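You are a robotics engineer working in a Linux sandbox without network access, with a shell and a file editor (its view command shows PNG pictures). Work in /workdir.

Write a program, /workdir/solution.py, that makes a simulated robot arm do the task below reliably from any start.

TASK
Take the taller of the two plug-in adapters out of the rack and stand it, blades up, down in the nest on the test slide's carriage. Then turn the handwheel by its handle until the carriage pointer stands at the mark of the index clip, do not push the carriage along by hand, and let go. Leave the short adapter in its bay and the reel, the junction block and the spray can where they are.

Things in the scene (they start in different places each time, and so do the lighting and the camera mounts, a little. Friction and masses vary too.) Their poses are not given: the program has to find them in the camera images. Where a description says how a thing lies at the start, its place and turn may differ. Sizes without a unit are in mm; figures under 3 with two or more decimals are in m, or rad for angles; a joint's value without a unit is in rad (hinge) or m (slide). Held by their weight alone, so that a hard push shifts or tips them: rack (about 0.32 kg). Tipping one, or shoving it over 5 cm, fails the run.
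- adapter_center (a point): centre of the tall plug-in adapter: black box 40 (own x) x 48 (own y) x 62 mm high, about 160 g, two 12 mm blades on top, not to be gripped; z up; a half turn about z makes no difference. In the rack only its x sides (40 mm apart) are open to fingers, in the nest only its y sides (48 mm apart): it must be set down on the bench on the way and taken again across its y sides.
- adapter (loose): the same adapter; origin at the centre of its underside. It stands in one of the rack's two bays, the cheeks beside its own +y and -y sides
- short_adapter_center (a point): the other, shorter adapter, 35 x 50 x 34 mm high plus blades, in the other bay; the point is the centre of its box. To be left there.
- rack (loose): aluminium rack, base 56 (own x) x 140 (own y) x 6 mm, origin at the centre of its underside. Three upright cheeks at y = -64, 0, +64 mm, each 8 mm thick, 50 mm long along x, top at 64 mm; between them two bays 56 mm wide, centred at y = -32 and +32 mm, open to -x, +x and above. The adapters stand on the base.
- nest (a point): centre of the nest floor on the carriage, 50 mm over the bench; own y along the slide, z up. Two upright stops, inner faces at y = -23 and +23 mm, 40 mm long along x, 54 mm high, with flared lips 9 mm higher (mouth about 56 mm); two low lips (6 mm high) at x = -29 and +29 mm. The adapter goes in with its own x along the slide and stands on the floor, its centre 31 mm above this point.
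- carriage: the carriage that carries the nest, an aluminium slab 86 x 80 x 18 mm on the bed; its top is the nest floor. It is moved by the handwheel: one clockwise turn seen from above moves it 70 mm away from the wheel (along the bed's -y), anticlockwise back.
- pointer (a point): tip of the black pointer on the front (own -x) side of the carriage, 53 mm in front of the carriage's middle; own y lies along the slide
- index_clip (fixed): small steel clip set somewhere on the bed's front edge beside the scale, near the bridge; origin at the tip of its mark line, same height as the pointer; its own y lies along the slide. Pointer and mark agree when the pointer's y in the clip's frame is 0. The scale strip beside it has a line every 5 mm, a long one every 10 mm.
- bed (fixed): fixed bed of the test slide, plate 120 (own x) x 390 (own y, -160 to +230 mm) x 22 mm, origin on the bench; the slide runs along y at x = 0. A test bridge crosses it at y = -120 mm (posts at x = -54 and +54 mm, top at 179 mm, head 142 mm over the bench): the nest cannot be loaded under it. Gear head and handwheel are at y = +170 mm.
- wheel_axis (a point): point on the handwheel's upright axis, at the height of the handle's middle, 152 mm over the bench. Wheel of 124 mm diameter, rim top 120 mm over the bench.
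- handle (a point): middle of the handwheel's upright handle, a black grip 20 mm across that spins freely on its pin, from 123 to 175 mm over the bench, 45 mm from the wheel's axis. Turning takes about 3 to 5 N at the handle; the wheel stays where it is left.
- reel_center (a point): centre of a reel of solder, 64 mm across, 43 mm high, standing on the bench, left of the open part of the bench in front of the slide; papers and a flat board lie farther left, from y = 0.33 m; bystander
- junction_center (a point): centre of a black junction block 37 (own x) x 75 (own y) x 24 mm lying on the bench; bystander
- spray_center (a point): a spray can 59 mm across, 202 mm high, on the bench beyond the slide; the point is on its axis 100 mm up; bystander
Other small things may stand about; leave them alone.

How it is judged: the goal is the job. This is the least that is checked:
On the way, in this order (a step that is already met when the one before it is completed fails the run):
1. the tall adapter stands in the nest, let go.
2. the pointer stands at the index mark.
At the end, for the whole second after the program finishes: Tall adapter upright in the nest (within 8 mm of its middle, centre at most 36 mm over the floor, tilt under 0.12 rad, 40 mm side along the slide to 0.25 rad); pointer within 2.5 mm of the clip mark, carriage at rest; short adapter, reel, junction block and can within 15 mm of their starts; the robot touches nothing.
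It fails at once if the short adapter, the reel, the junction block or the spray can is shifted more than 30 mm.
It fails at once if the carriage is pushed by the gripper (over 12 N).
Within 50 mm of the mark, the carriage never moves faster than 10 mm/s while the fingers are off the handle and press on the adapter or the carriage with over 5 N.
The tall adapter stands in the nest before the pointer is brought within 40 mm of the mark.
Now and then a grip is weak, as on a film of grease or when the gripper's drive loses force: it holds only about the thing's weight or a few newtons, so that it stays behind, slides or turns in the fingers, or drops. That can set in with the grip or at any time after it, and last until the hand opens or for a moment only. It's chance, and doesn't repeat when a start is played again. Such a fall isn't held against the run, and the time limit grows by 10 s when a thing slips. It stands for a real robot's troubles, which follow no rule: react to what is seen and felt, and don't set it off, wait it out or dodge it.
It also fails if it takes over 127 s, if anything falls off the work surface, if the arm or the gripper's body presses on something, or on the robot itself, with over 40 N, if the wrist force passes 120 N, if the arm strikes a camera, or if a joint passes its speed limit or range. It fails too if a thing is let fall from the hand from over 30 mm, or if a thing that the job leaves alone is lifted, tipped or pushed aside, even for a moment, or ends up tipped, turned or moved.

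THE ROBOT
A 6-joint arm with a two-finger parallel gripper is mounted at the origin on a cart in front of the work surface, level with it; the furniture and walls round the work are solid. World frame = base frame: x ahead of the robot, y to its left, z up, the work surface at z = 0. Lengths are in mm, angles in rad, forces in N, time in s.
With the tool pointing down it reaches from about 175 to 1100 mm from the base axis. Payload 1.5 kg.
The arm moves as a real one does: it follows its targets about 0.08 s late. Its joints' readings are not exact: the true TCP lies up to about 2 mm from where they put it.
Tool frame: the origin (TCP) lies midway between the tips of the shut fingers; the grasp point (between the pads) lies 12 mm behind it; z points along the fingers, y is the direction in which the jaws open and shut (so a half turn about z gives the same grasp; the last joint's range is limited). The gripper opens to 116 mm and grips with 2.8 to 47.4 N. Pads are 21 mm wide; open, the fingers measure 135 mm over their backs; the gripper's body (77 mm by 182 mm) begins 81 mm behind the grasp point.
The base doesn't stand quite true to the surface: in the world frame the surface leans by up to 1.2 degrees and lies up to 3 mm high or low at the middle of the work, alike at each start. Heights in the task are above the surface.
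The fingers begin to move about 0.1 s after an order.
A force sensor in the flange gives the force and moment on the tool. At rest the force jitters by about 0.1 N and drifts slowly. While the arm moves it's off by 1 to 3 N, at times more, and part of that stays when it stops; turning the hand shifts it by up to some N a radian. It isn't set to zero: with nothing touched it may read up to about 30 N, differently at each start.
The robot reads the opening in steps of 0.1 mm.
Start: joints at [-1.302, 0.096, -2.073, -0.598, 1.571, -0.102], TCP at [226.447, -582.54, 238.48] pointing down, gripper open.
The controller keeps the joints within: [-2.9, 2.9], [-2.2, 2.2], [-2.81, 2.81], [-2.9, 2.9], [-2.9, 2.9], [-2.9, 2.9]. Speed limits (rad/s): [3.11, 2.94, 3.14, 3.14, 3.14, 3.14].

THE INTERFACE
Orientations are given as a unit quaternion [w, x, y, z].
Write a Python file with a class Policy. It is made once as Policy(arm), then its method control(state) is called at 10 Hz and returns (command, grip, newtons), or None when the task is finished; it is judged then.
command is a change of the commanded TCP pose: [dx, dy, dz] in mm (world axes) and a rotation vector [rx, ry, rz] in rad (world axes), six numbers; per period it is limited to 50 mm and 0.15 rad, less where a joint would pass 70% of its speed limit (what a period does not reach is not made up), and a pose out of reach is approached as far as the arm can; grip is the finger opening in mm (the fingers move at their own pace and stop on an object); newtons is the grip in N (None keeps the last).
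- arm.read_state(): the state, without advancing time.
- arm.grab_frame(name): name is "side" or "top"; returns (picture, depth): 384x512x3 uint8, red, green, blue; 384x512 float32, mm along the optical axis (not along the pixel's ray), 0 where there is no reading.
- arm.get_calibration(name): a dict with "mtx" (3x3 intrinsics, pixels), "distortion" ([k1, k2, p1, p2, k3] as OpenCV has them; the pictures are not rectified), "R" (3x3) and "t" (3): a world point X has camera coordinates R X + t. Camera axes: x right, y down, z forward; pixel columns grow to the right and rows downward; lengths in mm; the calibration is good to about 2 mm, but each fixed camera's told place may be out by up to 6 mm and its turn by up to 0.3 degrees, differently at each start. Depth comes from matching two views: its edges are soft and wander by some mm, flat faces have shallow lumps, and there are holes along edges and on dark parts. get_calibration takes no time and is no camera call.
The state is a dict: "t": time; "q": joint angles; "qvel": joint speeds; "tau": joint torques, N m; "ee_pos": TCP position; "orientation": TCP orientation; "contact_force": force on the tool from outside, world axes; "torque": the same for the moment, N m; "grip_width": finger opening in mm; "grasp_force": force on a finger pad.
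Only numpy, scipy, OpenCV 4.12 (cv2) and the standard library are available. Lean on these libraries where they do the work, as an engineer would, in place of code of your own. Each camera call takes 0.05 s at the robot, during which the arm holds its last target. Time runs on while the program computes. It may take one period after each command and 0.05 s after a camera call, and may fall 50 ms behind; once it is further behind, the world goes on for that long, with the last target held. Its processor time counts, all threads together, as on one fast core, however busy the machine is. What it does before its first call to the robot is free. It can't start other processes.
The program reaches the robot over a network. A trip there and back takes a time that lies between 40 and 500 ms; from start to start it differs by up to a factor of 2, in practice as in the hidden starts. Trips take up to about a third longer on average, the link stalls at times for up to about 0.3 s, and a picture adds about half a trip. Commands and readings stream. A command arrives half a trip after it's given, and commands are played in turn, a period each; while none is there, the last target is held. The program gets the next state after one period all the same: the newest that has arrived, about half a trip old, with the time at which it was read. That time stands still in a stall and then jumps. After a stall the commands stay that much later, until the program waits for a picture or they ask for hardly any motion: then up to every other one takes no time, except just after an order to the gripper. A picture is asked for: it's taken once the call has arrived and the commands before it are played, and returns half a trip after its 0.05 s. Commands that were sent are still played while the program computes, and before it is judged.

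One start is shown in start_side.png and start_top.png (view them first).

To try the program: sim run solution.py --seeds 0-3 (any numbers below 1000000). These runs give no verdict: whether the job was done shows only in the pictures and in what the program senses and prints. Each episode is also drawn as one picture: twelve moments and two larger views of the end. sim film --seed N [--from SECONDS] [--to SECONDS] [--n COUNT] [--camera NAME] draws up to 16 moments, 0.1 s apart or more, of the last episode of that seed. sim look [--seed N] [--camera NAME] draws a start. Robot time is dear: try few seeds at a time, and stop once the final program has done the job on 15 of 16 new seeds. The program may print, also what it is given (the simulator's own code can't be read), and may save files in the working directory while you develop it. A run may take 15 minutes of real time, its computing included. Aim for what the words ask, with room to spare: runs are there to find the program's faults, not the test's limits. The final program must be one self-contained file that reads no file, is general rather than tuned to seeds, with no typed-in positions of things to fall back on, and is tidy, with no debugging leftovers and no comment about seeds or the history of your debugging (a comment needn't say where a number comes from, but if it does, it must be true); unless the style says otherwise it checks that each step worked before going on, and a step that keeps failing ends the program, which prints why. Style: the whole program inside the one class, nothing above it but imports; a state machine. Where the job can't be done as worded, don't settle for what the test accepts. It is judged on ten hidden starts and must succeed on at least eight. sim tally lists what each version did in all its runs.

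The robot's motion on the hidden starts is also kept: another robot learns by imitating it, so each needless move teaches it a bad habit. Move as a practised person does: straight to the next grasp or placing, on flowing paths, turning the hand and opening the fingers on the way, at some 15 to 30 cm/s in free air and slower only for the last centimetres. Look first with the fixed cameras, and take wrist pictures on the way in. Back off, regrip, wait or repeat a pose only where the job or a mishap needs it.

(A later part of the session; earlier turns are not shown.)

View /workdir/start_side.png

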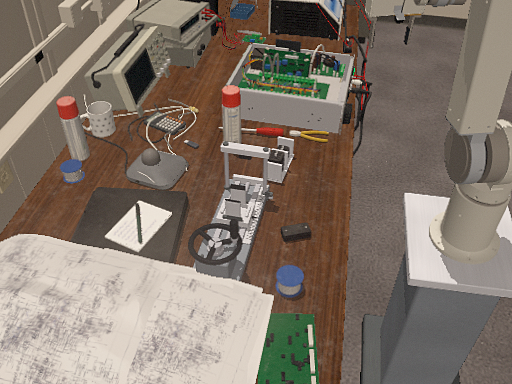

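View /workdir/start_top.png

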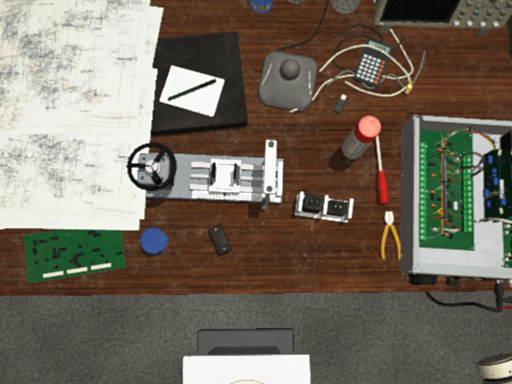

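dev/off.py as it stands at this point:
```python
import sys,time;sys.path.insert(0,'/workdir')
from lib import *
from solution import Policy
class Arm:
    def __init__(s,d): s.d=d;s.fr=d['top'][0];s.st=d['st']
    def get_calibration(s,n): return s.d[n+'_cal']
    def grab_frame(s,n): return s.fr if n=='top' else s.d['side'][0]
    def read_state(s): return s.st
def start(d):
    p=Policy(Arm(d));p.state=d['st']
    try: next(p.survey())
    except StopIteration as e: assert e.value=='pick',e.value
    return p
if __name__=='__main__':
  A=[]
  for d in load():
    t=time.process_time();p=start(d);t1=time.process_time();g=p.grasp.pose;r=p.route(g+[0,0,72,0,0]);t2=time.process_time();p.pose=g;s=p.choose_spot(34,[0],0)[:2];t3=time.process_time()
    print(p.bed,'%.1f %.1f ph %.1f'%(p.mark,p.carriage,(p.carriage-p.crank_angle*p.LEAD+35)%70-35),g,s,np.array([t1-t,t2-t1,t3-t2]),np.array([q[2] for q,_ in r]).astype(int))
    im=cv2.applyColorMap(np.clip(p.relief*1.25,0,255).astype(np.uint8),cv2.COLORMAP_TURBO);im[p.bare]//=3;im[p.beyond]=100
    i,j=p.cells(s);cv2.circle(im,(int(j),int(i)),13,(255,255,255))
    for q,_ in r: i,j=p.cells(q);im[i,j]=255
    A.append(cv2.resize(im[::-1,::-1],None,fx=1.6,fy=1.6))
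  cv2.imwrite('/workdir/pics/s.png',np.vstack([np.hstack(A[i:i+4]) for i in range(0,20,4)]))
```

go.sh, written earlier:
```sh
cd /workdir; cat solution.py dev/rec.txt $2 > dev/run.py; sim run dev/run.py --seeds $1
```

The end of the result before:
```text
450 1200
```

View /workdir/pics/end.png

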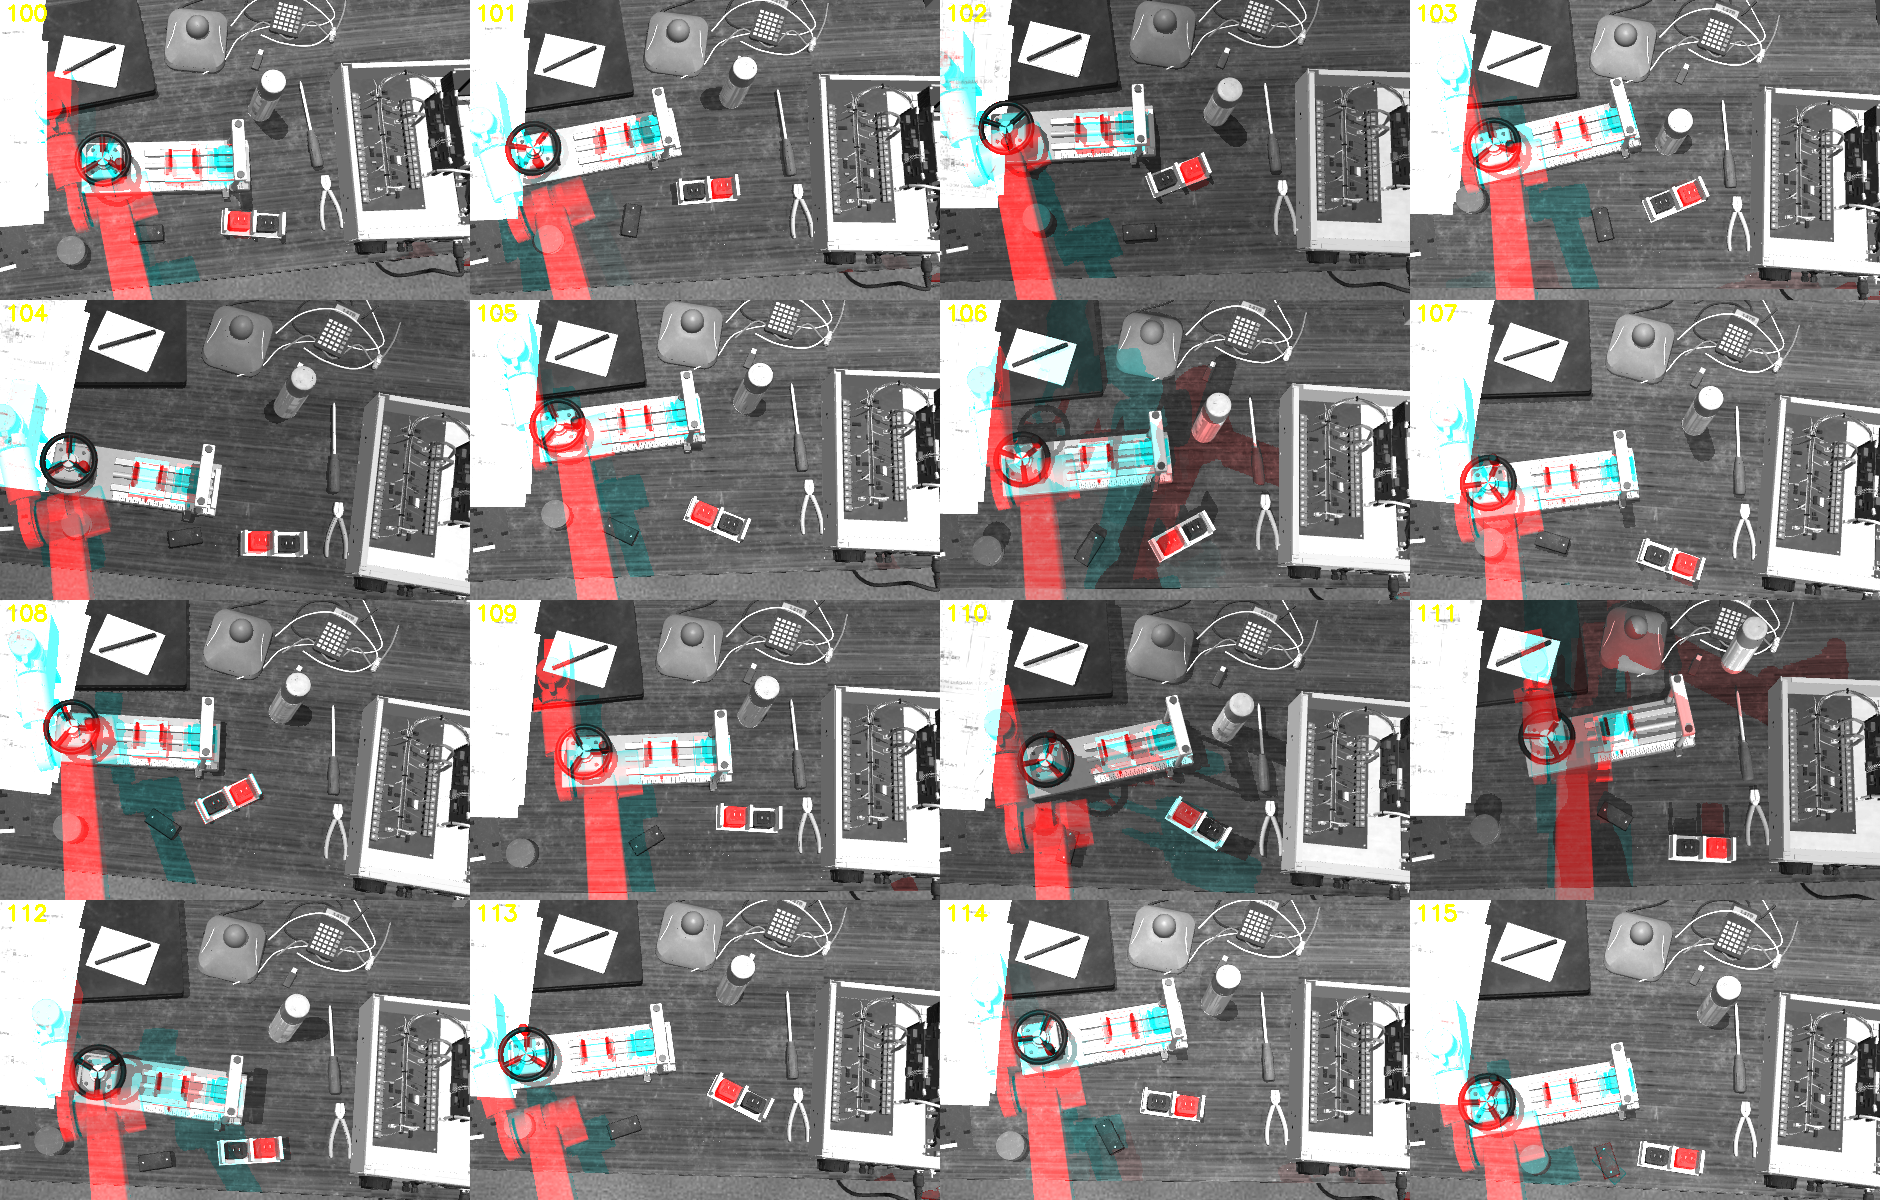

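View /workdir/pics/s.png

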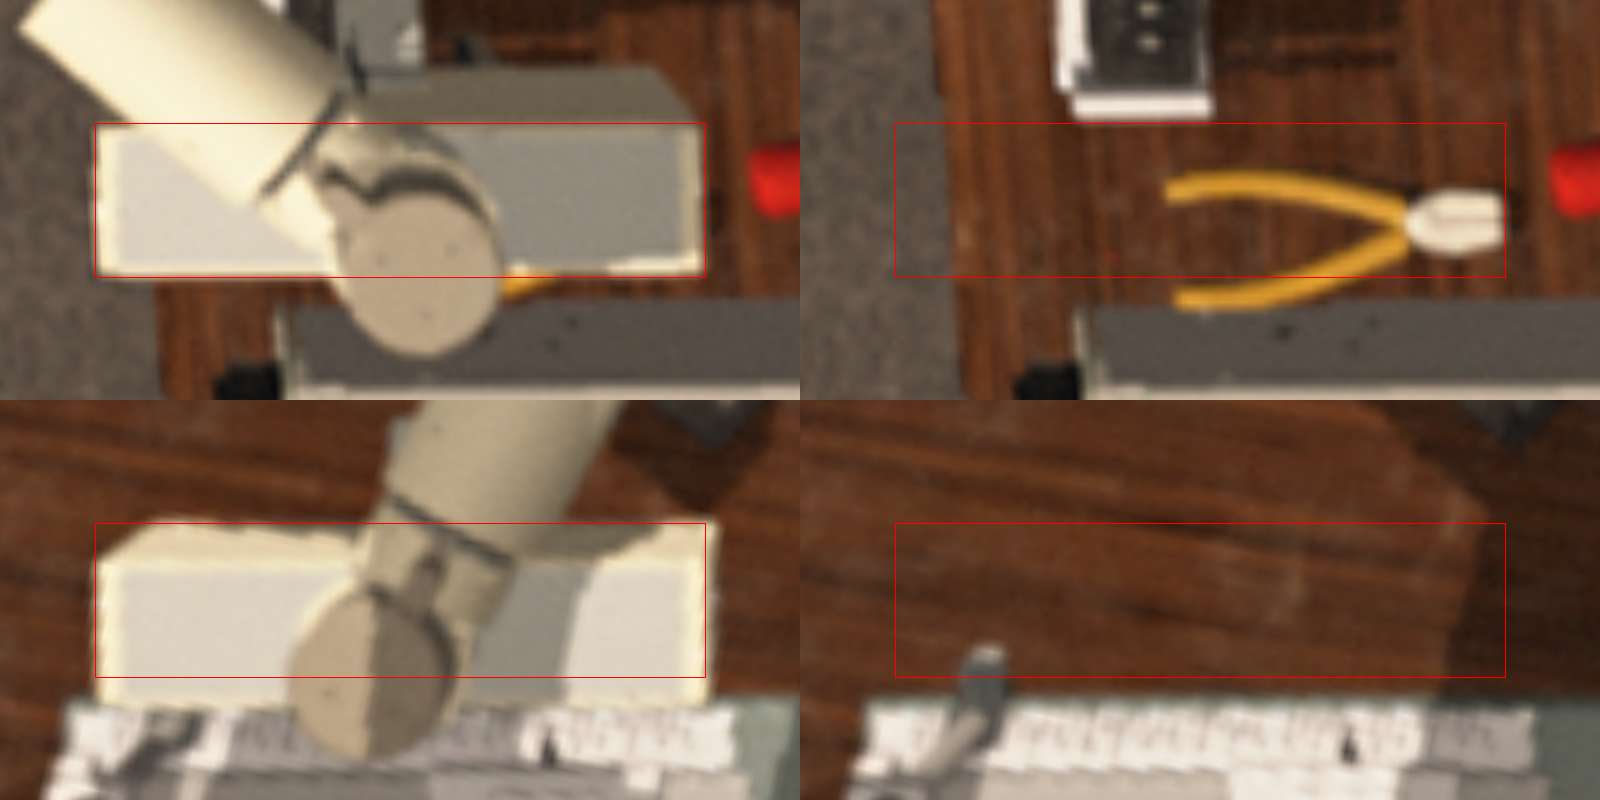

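```bash
cd /workdir; python3 - <<'E'
import cv2,numpy as np
A=[]
z=lambda x:np.clip(cv2.resize(x[200:380,140:500],None,fx=2.6,fy=2.6,interpolation=cv2.INTER_CUBIC)*1.5,0,255).astype(np.uint8)
for s in (108,110,115):
    im=cv2.imread('cmp/%d.png'%s);A.append(np.hstack([z(im[:,:600]),z(im[:,600:])]))
A.append(np.hstack([z(cv2.imread('cmp/111.png')[:,:600]),z(cv2.imread('pics/f111.png')[675:,:600])]))
cv2.imwrite('pics/end.png',np.vstack(A))
E
```

View /workdir/pics/end.png

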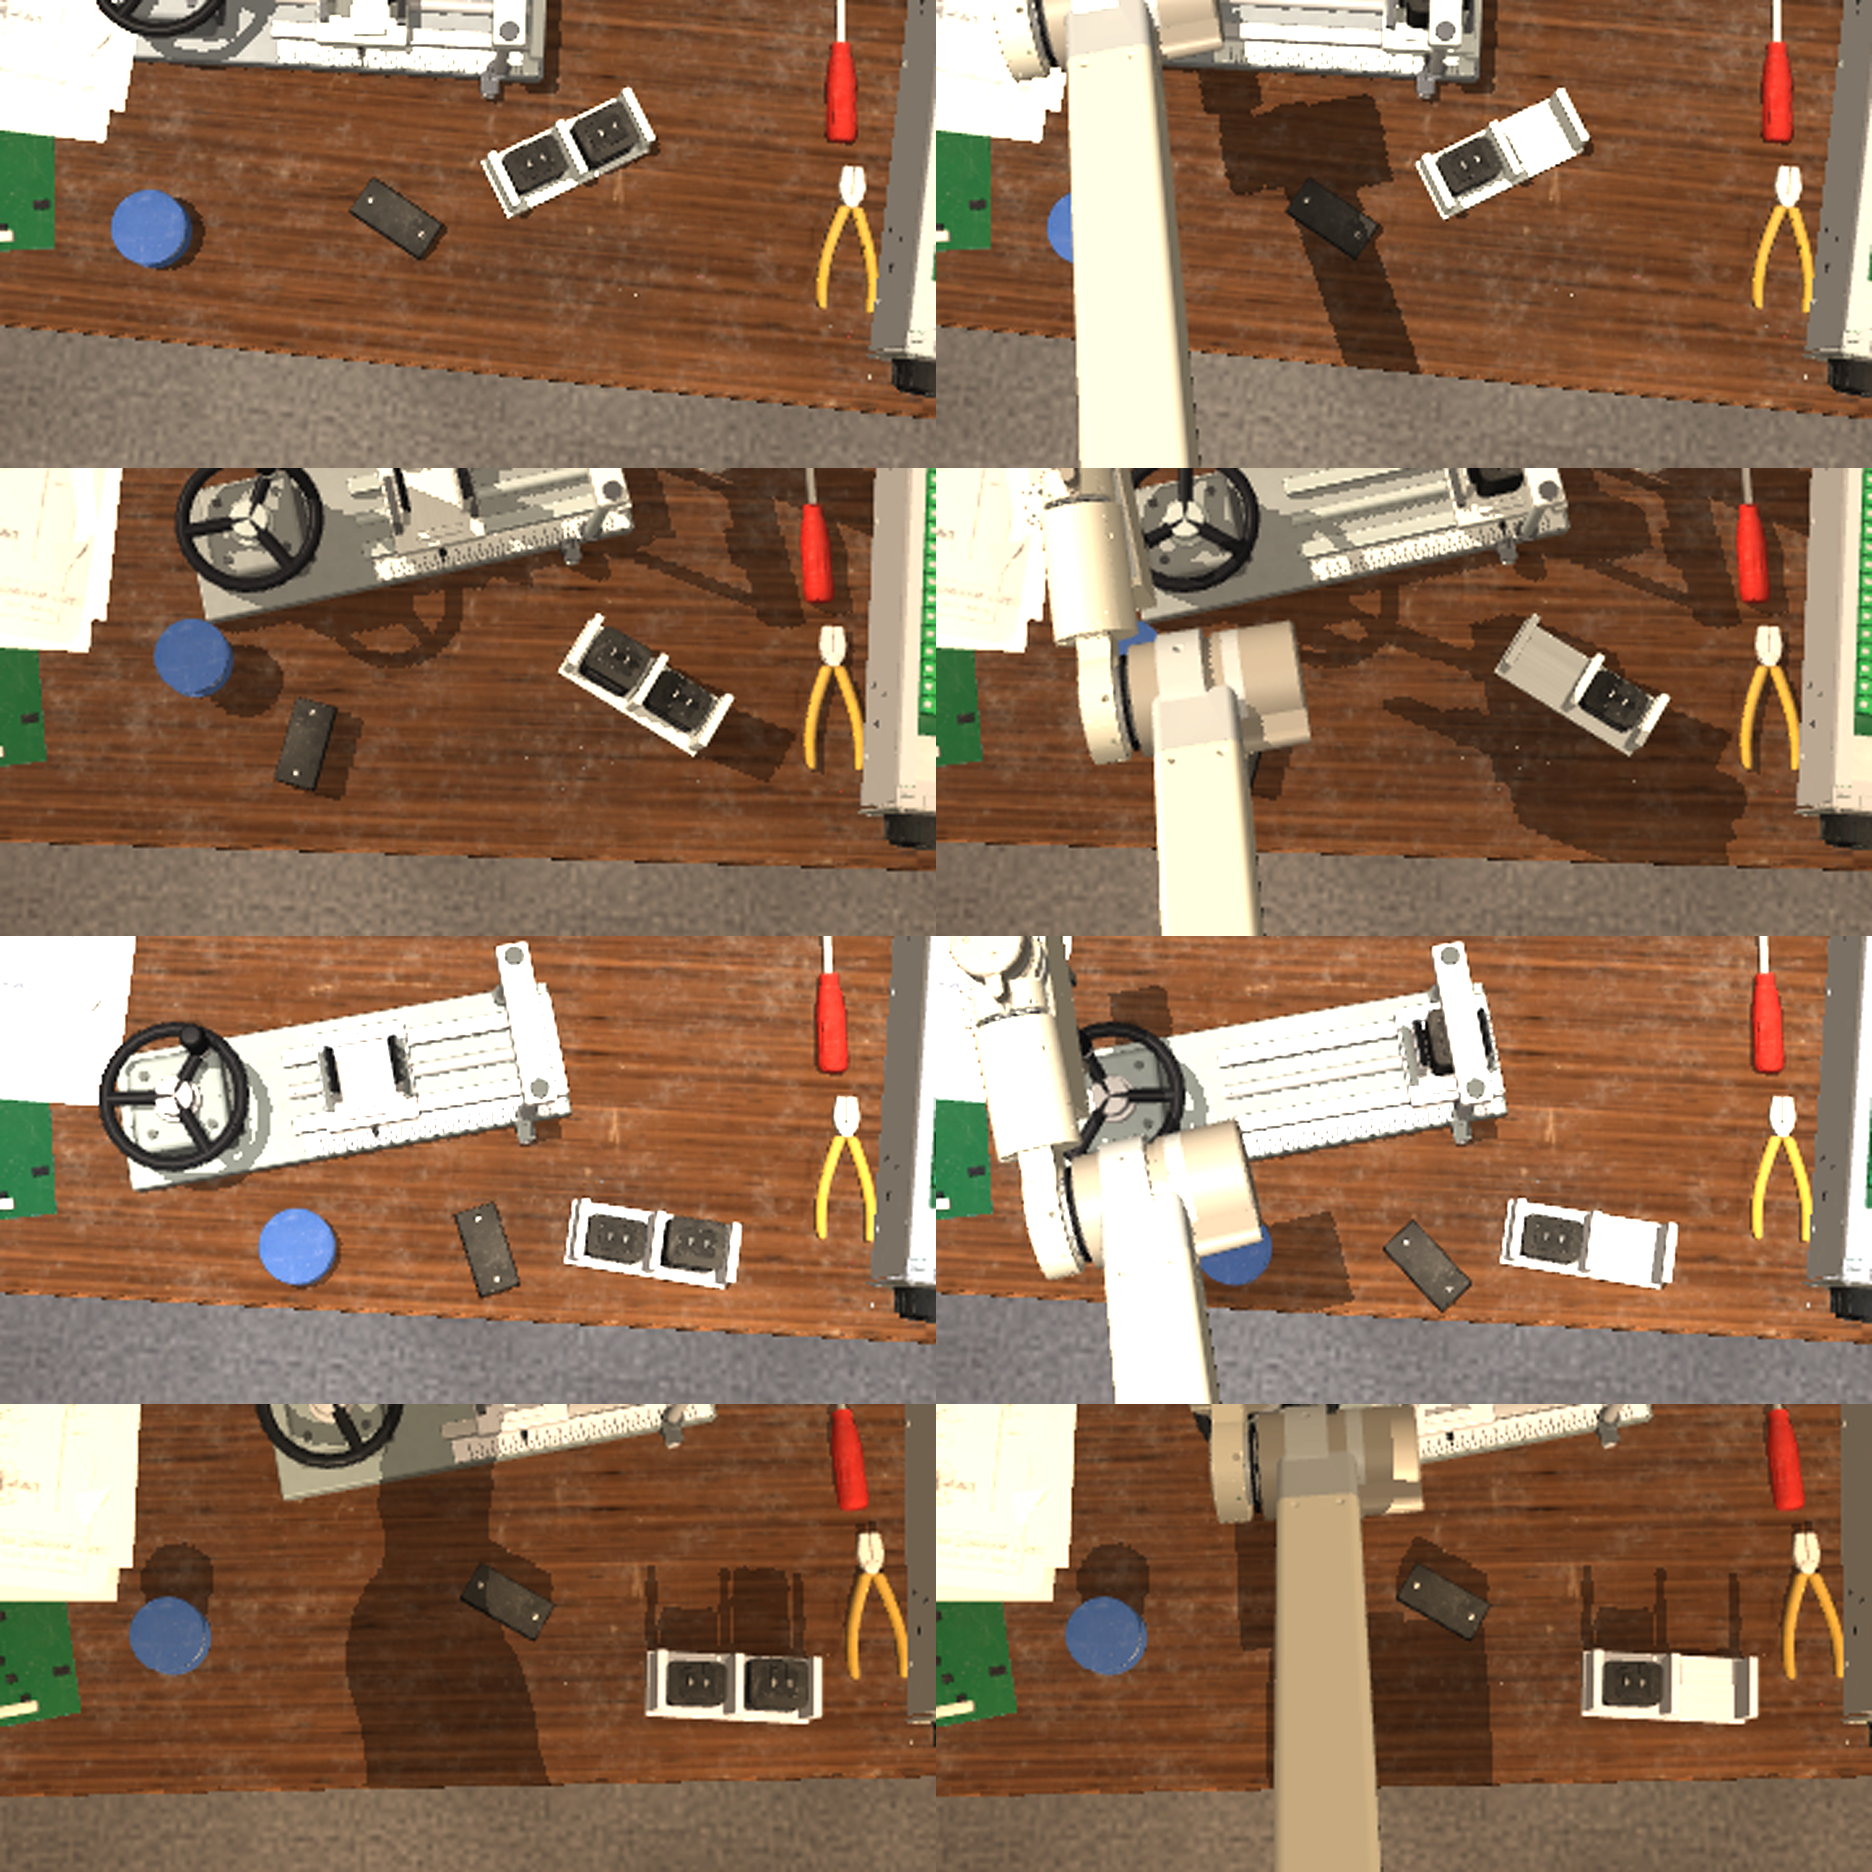

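```bash
cd /workdir; sim film --seed 115 --from 6.5 --to 14 --n 16 --camera side; sim film --seed 108 --from 3.5 --to 7.5 --n 9 --camera side; ls -t pics | head -2; cat > dev/cap1.py <<'E'
import pickle
class Policy:
    def __init__(s, arm): s.arm=arm
    def control(s, st):
        pickle.dump({'st':st,'top':[s.arm.grab_frame('top')],'top_cal':s.arm.get_calibration('top')},open('/workdir/data/s115.pkl','wb'))
E
python3 - <<'E'
import cv2,glob,os
f=[f for f in glob.glob('pics/part_*_115.png')];f=max(f,key=os.path.getmtime);im=cv2.imread(f);print(im.shape);cv2.imwrite('pics/t.png',im)
E
sim run dev/cap1.py --seeds 115; cd dev; python3 - <<'E'
from off import *
p=start(pickle.load(open('../data/s115.pkl','rb')));p.pose=p.grasp.pose;s=p.choose_spot(34.5,[p.bed[2]],0,-np.pi/2);print(p.pose,s,p.bed)
im=cv2.applyColorMap(np.clip(p.relief*2.5,0,255).astype(np.uint8),cv2.COLORMAP_TURBO);im[p.bare]//=3;im[p.beyond]=100
i,j=p.cells(s);cv2.circle(im,(int(j),int(i)),13,(255,255,255))
c=p.sample(p.first_view.colour,(0,0,0),p.grid(p.MAP_X,p.MAP_Y,20))[...,::-1].astype(np.uint8).copy();cv2.circle(c,(int(j),int(i)),13,(255,255,255))
cv2.imwrite('../pics/s.png',cv2.resize(np.hstack([im[20:130,80:230][::-1,::-1],c[20:130,80:230][::-1,::-1]]),None,fx=6,fy=6,interpolation=cv2.INTER_NEAREST))
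E
```

View /workdir/pics/s.png

View /workdir/pics/t.png

```text
picture: /workdir/pics/part_19_115.png
picture: /workdir/pics/part_20_108.png
part_20_108.png
part_19_115.png
(900, 1200, 3)
seed 115: ran (1.92 s)
  peaks (forces smoothed over 0.04 s; joint_speed as a share of its limit): {'wrist_N': 0.02, 'joint_speed': 0.0}
1 run
[ 368.67 -242.07   42.     -1.68    0.  ] [388.     8.    34.5    0.23   0.  ] [504.37  31.05   0.23]
```

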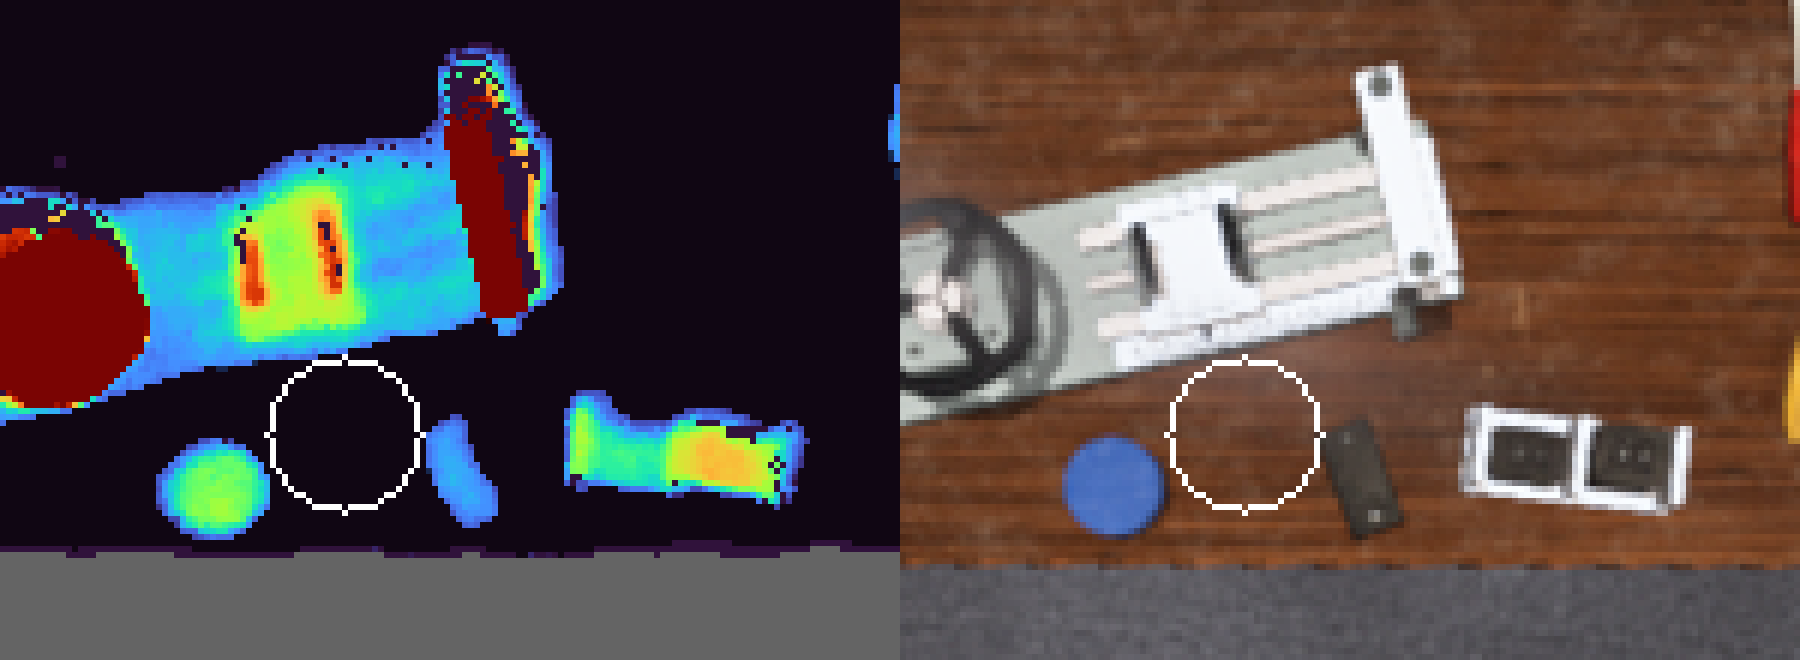

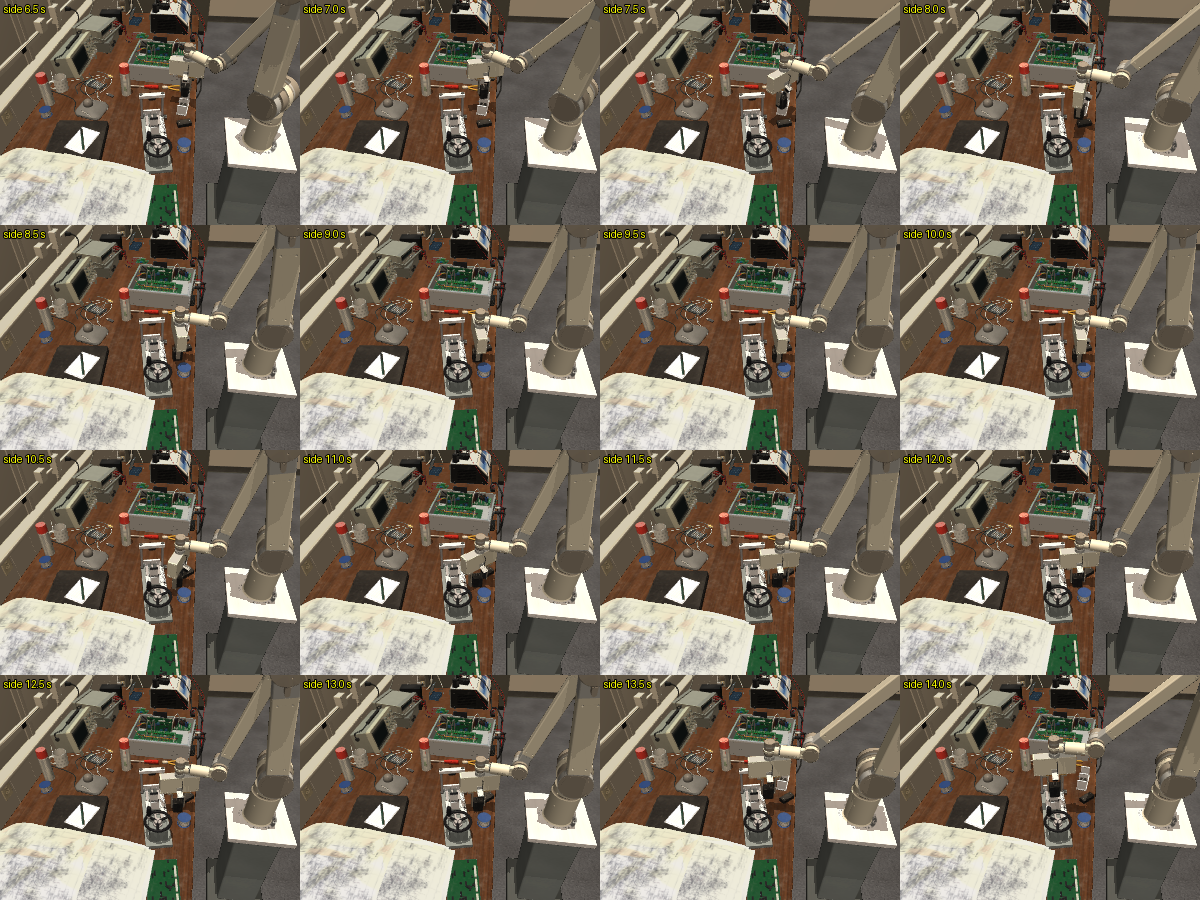

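```bash
cd /workdir && cat -n solution.py | sed -n 1,470p
```

```bash
cd /workdir && cat -n solution.py | sed -n 470,1000p
```

```bash
cd /workdir/dev && ls -la . ../data | head -120; for f in go.sh off.py c2.py c3.py sh.py sh2.py fv.py; do echo "=== $f"; cat $f; done
```

```text
     1	from types import SimpleNamespace
     2	
     3	import cv2
     4	import numpy as np
     5	from scipy import ndimage, optimize, signal
     6	from scipy.spatial import ConvexHull
     7	from scipy.spatial.transform import Rotation
     8	
     9	
    10	class Policy:
    11	    """Loads the tall adapter into the slide's nest and winds the carriage to the clip.
    12	
    13	    Each state is a generator: it yields one command per period and returns the
    14	    name of the next state.
    15	
    16	    Work is done in the bench frame, as the top camera sees it (z = 0 on the bench).
    17	    The top face of the hand, seen in the same camera, ties the robot to that frame.
    18	    A flat pose is (x, y, yaw). A hand pose is (x, y, z, yaw, lean) of the grasp
    19	    point, with lean about the jaws' axis.
    20	    """
    21	
    22	    # Hand, mm and N
    23	    TIP = 12.0              # grasp point to fingertips
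    24	    PALM = 81.0             # grasp point to the body's underside
    25	    BACK = 187.0            # grasp point to the body's top face
    26	    YAW_RANGE = (-2.35, 1.9)
    27	    OPEN = 72.0
    28	    ADAPTER_N, HANDLE_N = 20.0, 40.0
    29	    WEAK = 0.7              # share of the ordered pad force under which a grip is weak
    30	
    31	    # Job, mm
    32	    HOLD = 36.0             # grasp point over the adapter's underside
    33	    NEST_FLOOR = 50.0
    34	    WHEEL = np.array([0.0, 170.0])
    35	    CRANK = 45.0
    36	    HANDLE_Z = 153.0
    37	    LEAD = 70.0 / (2 * np.pi)   # carriage travel per radian of the wheel
    38	    ON_MARK = 1.2
    39	
    40	    # Motion, mm/s and rad/s
    41	    DT = 0.1
    42	    FAST, NEAR, SLOW, WIND = 260.0, 130.0, 45.0, 100.0
    43	    SPIN, TILT = 1.2, 0.5
    44	    MARGIN = 20.0           # mm over things when travelling
    45	    BUMP_N = 35.0
    46	    STIFFNESS = 20.0        # N/mm, roughly, of the arm against the handle
    47	    DRAG = 2.0              # mm by which the arm tends to stop short when it leads the handle
    48	    EARLY = 34.0            # mm of lift within which the pads still flank an adapter left behind
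    49	
    50	    # Height map of the bench
    51	    CELL = 4.0
    52	    MAP_X = np.arange(160.0, 900.0, CELL)
    53	    MAP_Y = np.arange(-680.0, 500.0, CELL)
    54	
    55	    TRIES = 4
    56	
    57	    def __init__(self, arm):
    58	        self.arm = arm
    59	        self.states = {
    60	            "survey": self.survey, "pick": self.pick, "regrasp": self.regrasp,
    61	            "load": self.load, "take_handle": self.take_handle, "wind": self.wind,
    62	            "check_mark": self.check_mark, "leave": self.leave,
    63	            "regrip": self.regrip, "find_adapter": self.find_adapter,
    64	            "put_down": self.put_down, "find_handle": self.find_handle,
    65	        }
    66	        self.machine = self.run()
    67	        self.state = None
    68	        self.failures = {}
    69	        self.outcome = "done"
    70	        self.opening, self.force = 116.0, self.ADAPTER_N
    71	        self.held = None            # opening on the thing in the hand
    72	        self.hold = self.HOLD       # grasp point over the held adapter's underside
    73	        self.shaky = False          # the present grip has been felt to weaken
    74	        self.weak_periods = 0       # for how long it has been weak
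    75	        self.sighted = False        # the offset has been measured
    76	        self.offset = np.zeros(3)   # where the camera sees the hand less where the robot reports it
    77	        self.cal = arm.get_calibration("top")
    78	        v, u = np.mgrid[:384, :512]
    79	        pixels = np.dstack([u, v]).reshape(-1, 1, 2).astype(np.float32)
    80	        rays = cv2.undistortPoints(pixels, self.cal["mtx"], self.cal["distortion"])
    81	        self.rays = np.dstack([rays.reshape(384, 512, 2), np.ones((384, 512))])
    82	
    83	    def control(self, state):
    84	        self.state = state
    85	        return next(self.machine, None)
    86	
    87	    def run(self):
    88	        name = "survey"
    89	        while name in self.states:
    90	            name = yield from self.states[name]()
    91	        print(f"{self.state['t']:.1f} s: {name}")
    92	
    93	    def retry(self, why, name):
    94	        """Go on with state `name` after a failed step, unless that step keeps failing."""
    95	        self.failures[why] = self.failures.get(why, 0) + 1
    96	        if self.failures[why] >= self.TRIES:
    97	            return f"stopped: {why}"
    98	        print(f"{self.state['t']:.1f} s: {why}")
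    99	        return name
   100	
   101	    # ------------------------------------------------------- states of the job
   102	
   103	    def survey(self):
   104	        """Find the bench, the slide, the clip and the tall adapter in one picture."""
   105	        view = self.first_view = self.look(fit_bench=True)
   106	        self.adopt_reading()
   107	        self.bed, self.rack = self.find_bed(view), self.find_rack(view)
   108	        if self.bed is None or self.rack is None:
   109	            yield from self.wait(1)
   110	            return self.retry("the slide or the rack is not to be seen", "survey")
   111	        self.mark = self.find_clip(view)
   112	        self.carriage = self.find_carriage(view)
   113	        self.crank_angle = self.find_crank(view)
   114	        self.goal_angle = self.crank_angle + (self.mark - self.carriage) / self.LEAD
   115	        self.map_bench(view)
   116	        self.bay = max((-32, 32), key=lambda y: np.nanmedian(
   117	            self.sample(view.height, self.rack, self.patch(0, y, 12, 14, 55))))
   118	        self.grasp = self.grasp_in_rack()
   119	        return "pick"
   120	
   121	    def pick(self):
   122	        """Go to the adapter, sight the hand on the way in, and grip."""
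   123	        if self.grasp is None:
   124	            return "stopped: no room for the hand at the adapter"
   125	        target = self.grasp.pose
   126	        self.opening, self.force = self.grasp.opening, self.ADAPTER_N
   127	        self.last_seen = target[:2]
   128	        path = self.route(target + [0, 0, 72, 0, 0])
   129	        if not self.sighted:
   130	            if not (yield from self.move(path)):
   131	                return self.retry("the hand met something on its way", "find_adapter")
   132	            self.sight_hand(self.look())
   133	            path = []
   134	        if not (yield from self.move(path + [(target + [0, 0, 12, 0, 0], self.NEAR), (target, 2 * self.SLOW)])):
   135	            return self.retry("the fingers met something over the adapter", "find_adapter")
   136	        yield from self.grip()
   137	        if self.grasp.floor is None and self.held is not None and self.held > 36:
   138	            return "put_down"
   139	        return self.after_grip(self.grasp.floor)
   140	
   141	    def after_grip(self, floor):
   142	        """The opening tells which sides of the standing adapter are held."""
   143	        for width, name in ((40, "regrasp"), (48, "load")):
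   144	            if self.held is not None and abs(self.held - width) < 3:
   145	                self.hold, self.taken_from = self.pose[2] - floor, self.pose.copy()
   146	                return name
   147	        self.held = None
   148	        return self.retry("the fingers did not close on the adapter", "find_adapter")
   149	
   150	    def regrasp(self):
   151	        """Stand the adapter on the bench, turn the hand about it, take its y sides."""
   152	        yaw = self.nearest_yaw(self.bed[2])
   153	        down = self.choose_spot(self.hold - 1.5, [yaw], self.pose[4], turn=-np.pi / 2)
   154	        if down is None:
   155	            return "stopped: no free place on the bench"
   156	        path = self.route(down + [0, 0, 16, 0, 0]) + [(down, self.SLOW)]
   157	        if not (yield from self.carry(path, self.BUMP_N)):
   158	            return self.after_bad_carry("the adapter did not reach the bench")
   159	        yield from self.release(84.0, periods=1)
   160	        self.sight_hand(self.look())   # the hand lies across the arm here, so both its ends show
   161	        if not self.sighted:
   162	            return self.retry("the hand is not to be seen", "find_adapter")
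   163	        if not (yield from self.move([(np.r_[self.pose[:2], self.HOLD, yaw - np.pi / 2, 0], self.NEAR)])):
   164	            return self.retry("the hand met something while turning", "find_adapter")
   165	        yield from self.grip()
   166	        name = self.after_grip(0.0)
   167	        return self.retry("the adapter turned with the hand", name) if name == "regrasp" else name
   168	
   169	    def load(self):
   170	        """Carry the adapter over the nest, lower it between the stops, let go."""
   171	        if self.carriage < -45:
   172	            return "stopped: the nest is too near the bridge to be loaded"
   173	        nest = self.place(self.bed, [0, self.carriage, self.NEST_FLOOR + self.hold - 1.5])
   174	        down = np.r_[nest, self.nearest_yaw(self.bed[2] - np.pi / 2), self.pose[4]]
   175	        path = self.route(down + [0, 0, 90, 0, 0])
   176	        path += [(down + [0, 0, 50, 0, 0], 60.0), (down + [0, 0, 12, 0, 0], 80.0), (down, self.SLOW)]
   177	        if not (yield from self.carry(path, 20.0)):
   178	            return self.after_bad_carry("the adapter did not reach the nest's floor")
   179	        yield from self.release(self.OPEN)
   180	        return "take_handle"
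   181	
   182	    def take_handle(self):
   183	        """Slide the open jaws round the handle and grip it; check the nest meanwhile."""
   184	        target = self.handle_pose(self.crank_angle, self.nearest_yaw(self.bed[2] - np.pi / 2))
   185	        before = target - np.r_[self.place((0, 0, self.bed[2]), [0, 35, 0]), 0, 0]
   186	        risen = np.r_[self.pose[:2], max(self.pose[2], self.HANDLE_Z + 4), self.pose[3:]]
   187	        doubtful = self.shaky
   188	        self.opening, self.force = self.OPEN, self.HANDLE_N
   189	        if not (yield from self.move([(risen, self.NEAR), (before, self.FAST), (target, self.NEAR)])):
   190	            return self.retry("the hand met something on its way to the handle", "find_handle")
   191	        view = yield from self.grip(picture=True)
   192	        loaded = self.is_loaded(view)
   193	        if loaded is False or (loaded is None and doubtful):
   194	            self.held = None
   195	            return self.retry("the adapter is not seen to stand in the nest", "find_adapter")
   196	        if self.held is None or abs(self.held - 20) > 3:
   197	            return self.retry("the fingers did not close on the handle", "find_handle")
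   198	        self.give = np.r_[self.felt() / self.STIFFNESS, 0, 0]   # centres the circle on the wheel's axis
   199	        return "wind"
   200	
   201	    def wind(self):
   202	        """Lead the handle round by the angle that takes the pointer to the mark."""
   203	        turn = self.goal_angle - self.crank_angle
   204	        turn += np.sign(turn) * self.DRAG / self.CRANK
   205	        angles = self.crank_angle + np.linspace(0, turn, int(abs(turn) / 0.05) + 2)
   206	        path = [(self.handle_pose(angle, self.pose[3]) + self.give,
   207	                 self.WIND if abs(angles[-1] - angle) > 0.3 else self.SLOW) for angle in angles]
   208	        for pose in self.stroke(path, blend=0.3):
   209	            yield self.command(pose)
   210	            self.track_crank()
   211	            if not self.holding() or self.weak_periods > 3 or np.linalg.norm(self.felt()) > 85:
   212	                return self.retry("the handle was not held", "find_handle")
   213	        return "check_mark"
   214	
   215	    def check_mark(self):
   216	        """Still holding the handle, see where the carriage stands and wind on if need be."""
   217	        yield from self.wait(3)
   218	        view = self.look()
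   219	        if not self.holding():
   220	            return self.retry("the handle was not held", "find_handle")
   221	        self.track_crank()
   222	        error = self.carriage_error(view)
   223	        if abs(error) > self.ON_MARK:
   224	            self.goal_angle = self.crank_angle - error / self.LEAD
   225	            name = self.retry("the pointer is off the mark", "wind")
   226	            if name == "wind":
   227	                return name
   228	            self.outcome = name
   229	        else:
   230	            self.outcome = f"done, pointer {error:+.1f} mm from the mark"
   231	        self.carriage = self.mark
   232	        if self.is_loaded(view) is False:
   233	            self.outcome = "stopped: the adapter does not stand in the nest"
   234	        return "leave"
   235	
   236	    def leave(self):
   237	        """Let go of the handle and lift the hand off it."""
   238	        yield from self.release(60.0)
   239	        yield from self.move([(self.pose + [0, 0, 60, 0, 0], self.NEAR)], bump=np.inf)
   240	        return self.outcome if self.state["grip_width"] > 25 else "stopped: the fingers did not open"
   241	
   242	    # --------------------------------------------------- states after a mishap
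   243	
   244	    def after_bad_carry(self, why):
   245	        """The state that follows a carry that was broken off."""
   246	        if self.held is not None and self.weak_periods > 1 and self.lifted() < self.EARLY:
   247	            return self.retry("the grip weakened at the lift", "regrip")
   248	        return self.retry(why, "find_adapter")
   249	
   250	    def regrip(self):
   251	        """Put the barely lifted adapter back, open the hand and grip again."""
   252	        opening = self.held + 20
   253	        self.held = None
   254	        yield from self.move([(self.taken_from, 2 * self.SLOW)])
   255	        yield from self.release(opening, periods=4)
   256	        yield from self.grip(lag=7)
   257	        return self.after_grip(self.taken_from[2] - self.hold)
   258	
   259	    def find_adapter(self):
   260	        """Take the arm out of the camera's view and see where the adapter has got to."""
   261	        if self.holding():
   262	            yield from self.back_off()
   263	            if self.holding():
   264	                self.grasp = SimpleNamespace(end_lean=self.pose[4], end_height=self.hold)
   265	                return "put_down"
   266	        yield from self.release(84.0, periods=0 if self.state["grip_width"] > 60 else 2)
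   267	        for side in (-160, 330):
   268	            park = np.r_[self.last_seen + [0, side], 165, self.nearest_yaw(self.bed[2] - np.pi / 2), 0]
   269	            park[2] = max(park[2], self.floor(park))
   270	            yield from self.move(self.route(park, rise=self.pose[2] + 60 if self.pose[2] < 160 else 0), bump=np.inf)
   271	            view = yield from self.look_afresh()
   272	            if self.is_loaded(view):
   273	                yield from self.move(self.route(self.over_nest(self.HANDLE_Z + 15)))
   274	                return "take_handle"
   275	            found = self.find_loose_adapter(view)
   276	            if found is not None:
   277	                self.grasp = self.grasp_loose(view, found)
   278	                return "pick"
   279	        return self.retry("the adapter is not to be seen", "find_adapter")
   280	
   281	    def put_down(self):
   282	        """Set a fallen or badly held adapter on a free place, righting it if it lay flat."""
   283	        yaws = self.pose[3] + np.array([0, 0.5, -0.5, 1, -1, 1.5, -1.5])
   284	        yaws = yaws[(yaws > self.YAW_RANGE[0] + 0.4) & (yaws < self.YAW_RANGE[1] - 0.4)]
   285	        down = self.choose_spot(self.grasp.end_height, yaws, self.grasp.end_lean)
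   286	        if down is None:
   287	            return "stopped: no free place on the bench"
   288	        path = self.route(down + [0, 0, 40, 0, 0], rise=self.pose[2] + 50) + [(down, self.SLOW)]
   289	        if (yield from self.move(path, bump=60.0)):
   290	            yield from self.arrive()
   291	        if self.reading()[0][2] + self.offset[2] < down[2] + 25:
   292	            yield from self.release(84.0)
   293	        return self.retry("the adapter had to be put down afresh", "find_adapter")
   294	
   295	    def find_handle(self):
   296	        """Open the hand, take it off the wheel, and see where the handle was left."""
   297	        yield from self.release(self.OPEN)
   298	        yield from self.move(self.route(self.over_nest(205), rise=205), bump=np.inf)
   299	        seen = self.find_crank((yield from self.look_afresh()))
   300	        self.crank_angle += self.wrap(seen - self.crank_angle)
   301	        self.carriage = self.mark + (self.crank_angle - self.goal_angle) * self.LEAD
   302	        return "take_handle"
   303	
   304	    def look_afresh(self):
   305	        """A picture with the empty hand at rest; commands that the arm fell short of are written off."""
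   306	        yield from self.wait(3)
   307	        view = self.look()
   308	        twist = (self.reading()[1] * self.sent[1].inv()).magnitude()
   309	        if np.linalg.norm(self.state["ee_pos"] - self.sent[0]) > 3 or twist > 0.015:
   310	            self.adopt_reading()
   311	        self.tare, self.shaky = np.array(self.state["contact_force"]), False
   312	        if not self.sighted:
   313	            self.sight_hand(view)
   314	        return view
   315	
   316	    # -------------------------------------------------------- motion and touch
   317	
   318	    @staticmethod
   319	    def wrap(angle):
   320	        return (angle + np.pi) % (2 * np.pi) - np.pi
   321	
   322	    @staticmethod
   323	    def attitude(pose):
   324	        return Rotation.from_euler("ZXY", [pose[3], np.pi, pose[4]])
   325	
   326	    def reading(self):
   327	        """The hand pose that the robot reports (without the offset), and its world rotation."""
   328	        turn = Rotation.from_quat(self.state["orientation"], scalar_first=True)
   329	        point = self.state["ee_pos"] - turn.apply([0, 0, self.TIP]) - self.bench_origin
   330	        axes = (self.bench_turn.inv() * turn).as_matrix()
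   331	        yaw = np.arctan2(axes[0, 1], -axes[1, 1])
   332	        return np.r_[self.bench_turn.inv().apply(point), yaw, np.arcsin(axes[2, 0])], turn
   333	
   334	    def adopt_reading(self):
   335	        """Take the free, resting arm's pose for the commanded one, and its force for zero."""
   336	        pose, turn = self.reading()
   337	        self.pose = pose + [*self.offset, 0, 0]
   338	        self.sent = np.array(self.state["ee_pos"]), turn
   339	        self.tare = np.array(self.state["contact_force"])
   340	
   341	    def command(self, pose):
   342	        """The order that takes the commanded TCP to a hand pose."""
   343	        turn = self.bench_turn * self.attitude(pose)
   344	        tcp = self.bench_turn.apply(pose[:3] - self.offset) + self.bench_origin + turn.apply([0, 0, self.TIP])
   345	        step = np.r_[tcp - self.sent[0], (turn * self.sent[1].inv()).as_rotvec()]
   346	        self.pose, self.sent = np.array(pose), (tcp, turn)
   347	        return step, self.opening, self.force
   348	
   349	    def felt(self):
   350	        return self.state["contact_force"] - self.tare
   351	
   352	    def holding(self):
   353	        """Whether the gripped thing is still between the pads; notes a grip that weakens."""
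   354	        if self.held is not None and self.state["grip_width"] < self.held - 1 and self.state["grasp_force"] < 1:
   355	            self.held = None
   356	        if self.held is not None:
   357	            weak = self.state["grasp_force"] < self.WEAK * self.force
   358	            self.weak_periods = self.weak_periods + 1 if weak else 0
   359	            self.shaky |= weak
   360	        return self.held is not None
   361	
   362	    def still_carrying(self):
   363	        """Follow the adapter in the hand, so that it can be looked for where it was lost."""
   364	        if self.holding():
   365	            self.last_seen = self.reading()[0][:2] + self.offset[:2]
   366	        return self.held is not None
   367	
   368	    def track_crank(self):
   369	        """Follow the wheel's angle by where the hand is."""
   370	        arm = self.reading()[0][:2] + self.offset[:2] - self.give[:2] - self.place(self.bed, self.WHEEL)
   371	        self.crank_angle += self.wrap(np.arctan2(arm[1], arm[0]) - self.bed[2] - self.crank_angle)
   372	
   373	    def stroke(self, path, blend=0.5):
   374	        """One pose per period along (pose, speed) waypoints, smoothed over `blend` seconds."""
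   375	        poses = np.array([self.pose] + [pose for pose, _ in path])
   376	        steps = np.diff(poses, axis=0)
   377	        spans = np.maximum(np.linalg.norm(steps[:, :3], axis=1) / [speed for _, speed in path],
   378	                           np.linalg.norm(steps[:, 3:] / [self.SPIN, self.TILT], axis=1))
   379	        knots = np.r_[0, np.cumsum(spans + 1e-6)]
   380	        periods = int(np.ceil((knots[-1] + 0.8 * blend) / self.DT))
   381	        times = (np.arange(periods * 10 + 1) / 10) * self.DT - 0.4 * blend
   382	        track = np.column_stack([np.interp(times, knots, column) for column in poses.T])
   383	        window = signal.windows.hann(round(10 * blend / self.DT) + 1)
   384	        track = ndimage.convolve1d(track, window / window.sum(), axis=0, mode="nearest")[10::10]
   385	        track[-1] = poses[-1]
   386	        return track
   387	
   388	    def move(self, path, bump=BUMP_N):
   389	        """Follow the path; False on a bump or if the adapter leaves the hand."""
   390	        carrying = self.held is not None
   391	        for pose in self.stroke(path):
   392	            yield self.command(pose)
   393	            if (carrying and not self.still_carrying()) or np.linalg.norm(self.felt()) > bump:
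   394	                return False
   395	        return True
   396	
   397	    def lifted(self):
   398	        return np.linalg.norm(self.pose[:3] - self.taken_from[:3])
   399	
   400	    def carry(self, path, bump):
   401	        """Take the adapter along the path and down; False as for `move`, or if the grip weakens at the lift."""
   402	        for pose in self.stroke(path):
   403	            yield self.command(pose)
   404	            if not self.still_carrying() or np.linalg.norm(self.felt()) > bump:
   405	                return False
   406	            if self.weak_periods > 1 and self.lifted() < self.EARLY:
   407	                return False
   408	        return (yield from self.arrive())
   409	
   410	    def arrive(self):
   411	        """Let the readings catch up with a descent; False if the adapter is lost or stays high."""
   412	        for _ in range(15):
   413	            if not self.still_carrying():
   414	                return False
   415	            gap = self.reading()[0][2] + self.offset[2] - self.pose[2]
   416	            if gap < 6:
   417	                return True
   418	            yield from self.wait(1)
   419	        return gap < 10
   420	
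   421	    def back_off(self):
   422	        """Lift what is held off whatever it met."""
   423	        height = max(self.pose[2], self.reading()[0][2] + self.offset[2]) + 25
   424	        yield from self.move([(np.r_[self.pose[:2], height, self.pose[3:]], self.NEAR)], bump=np.inf)
   425	
   426	    def wait(self, periods):
   427	        for _ in range(periods):
   428	            yield np.zeros(6), self.opening, self.force
   429	
   430	    def release(self, opening, periods=3):
   431	        self.opening, self.held = opening, None
   432	        yield from self.wait(periods)
   433	
   434	    def grip(self, picture=False, lag=2):
   435	        """Shut the fingers, with a picture meanwhile if asked; a weak grip is made again.
   436	
   437	        The readings of the first `lag` periods are too old to show this grip.
   438	        """
   439	        self.tare = np.array(self.state["contact_force"])
   440	        self.opening = 0.0
   441	        yield from self.wait(lag)
   442	        view = self.look() if picture else None
   443	        for attempt in range(self.TRIES):
   444	            width = yield from self.fingers_settled()
   445	            if width < 10 or self.state["grasp_force"] > self.WEAK * self.force or attempt == self.TRIES - 1:
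   446	                break
   447	            print(f"{self.state['t']:.1f} s: weak grip")
   448	            yield from self.release(width + 20, periods=4)
   449	            self.opening = 0.0
   450	            yield from self.wait(7)
   451	        self.held = width if width >= 10 else None
   452	        self.shaky, self.weak_periods = False, 0
   453	        self.opening = max(width - 2, 0.0)   # if the thing slips out, the fingers do not snap shut over it
   454	        return view
   455	
   456	    def fingers_settled(self):
   457	        """The opening once the closing fingers have stopped."""
   458	        steady = 0
   459	        for _ in range(30):
   460	            before = self.state
   461	            yield from self.wait(1)
   462	            width, force = self.state["grip_width"], self.state["grasp_force"]
   463	            if self.state["t"] > before["t"] + 0.03:
   464	                steady = steady + 1 if abs(width - before["grip_width"]) < 0.5 and (force > 0.3 or width < 10) else 0
   465	            if steady >= (1 if force > self.WEAK * self.force else 2):
   466	                break
   467	        return width
   468	
   469	    # ---------------------------------------------------------------- planning
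   470
```

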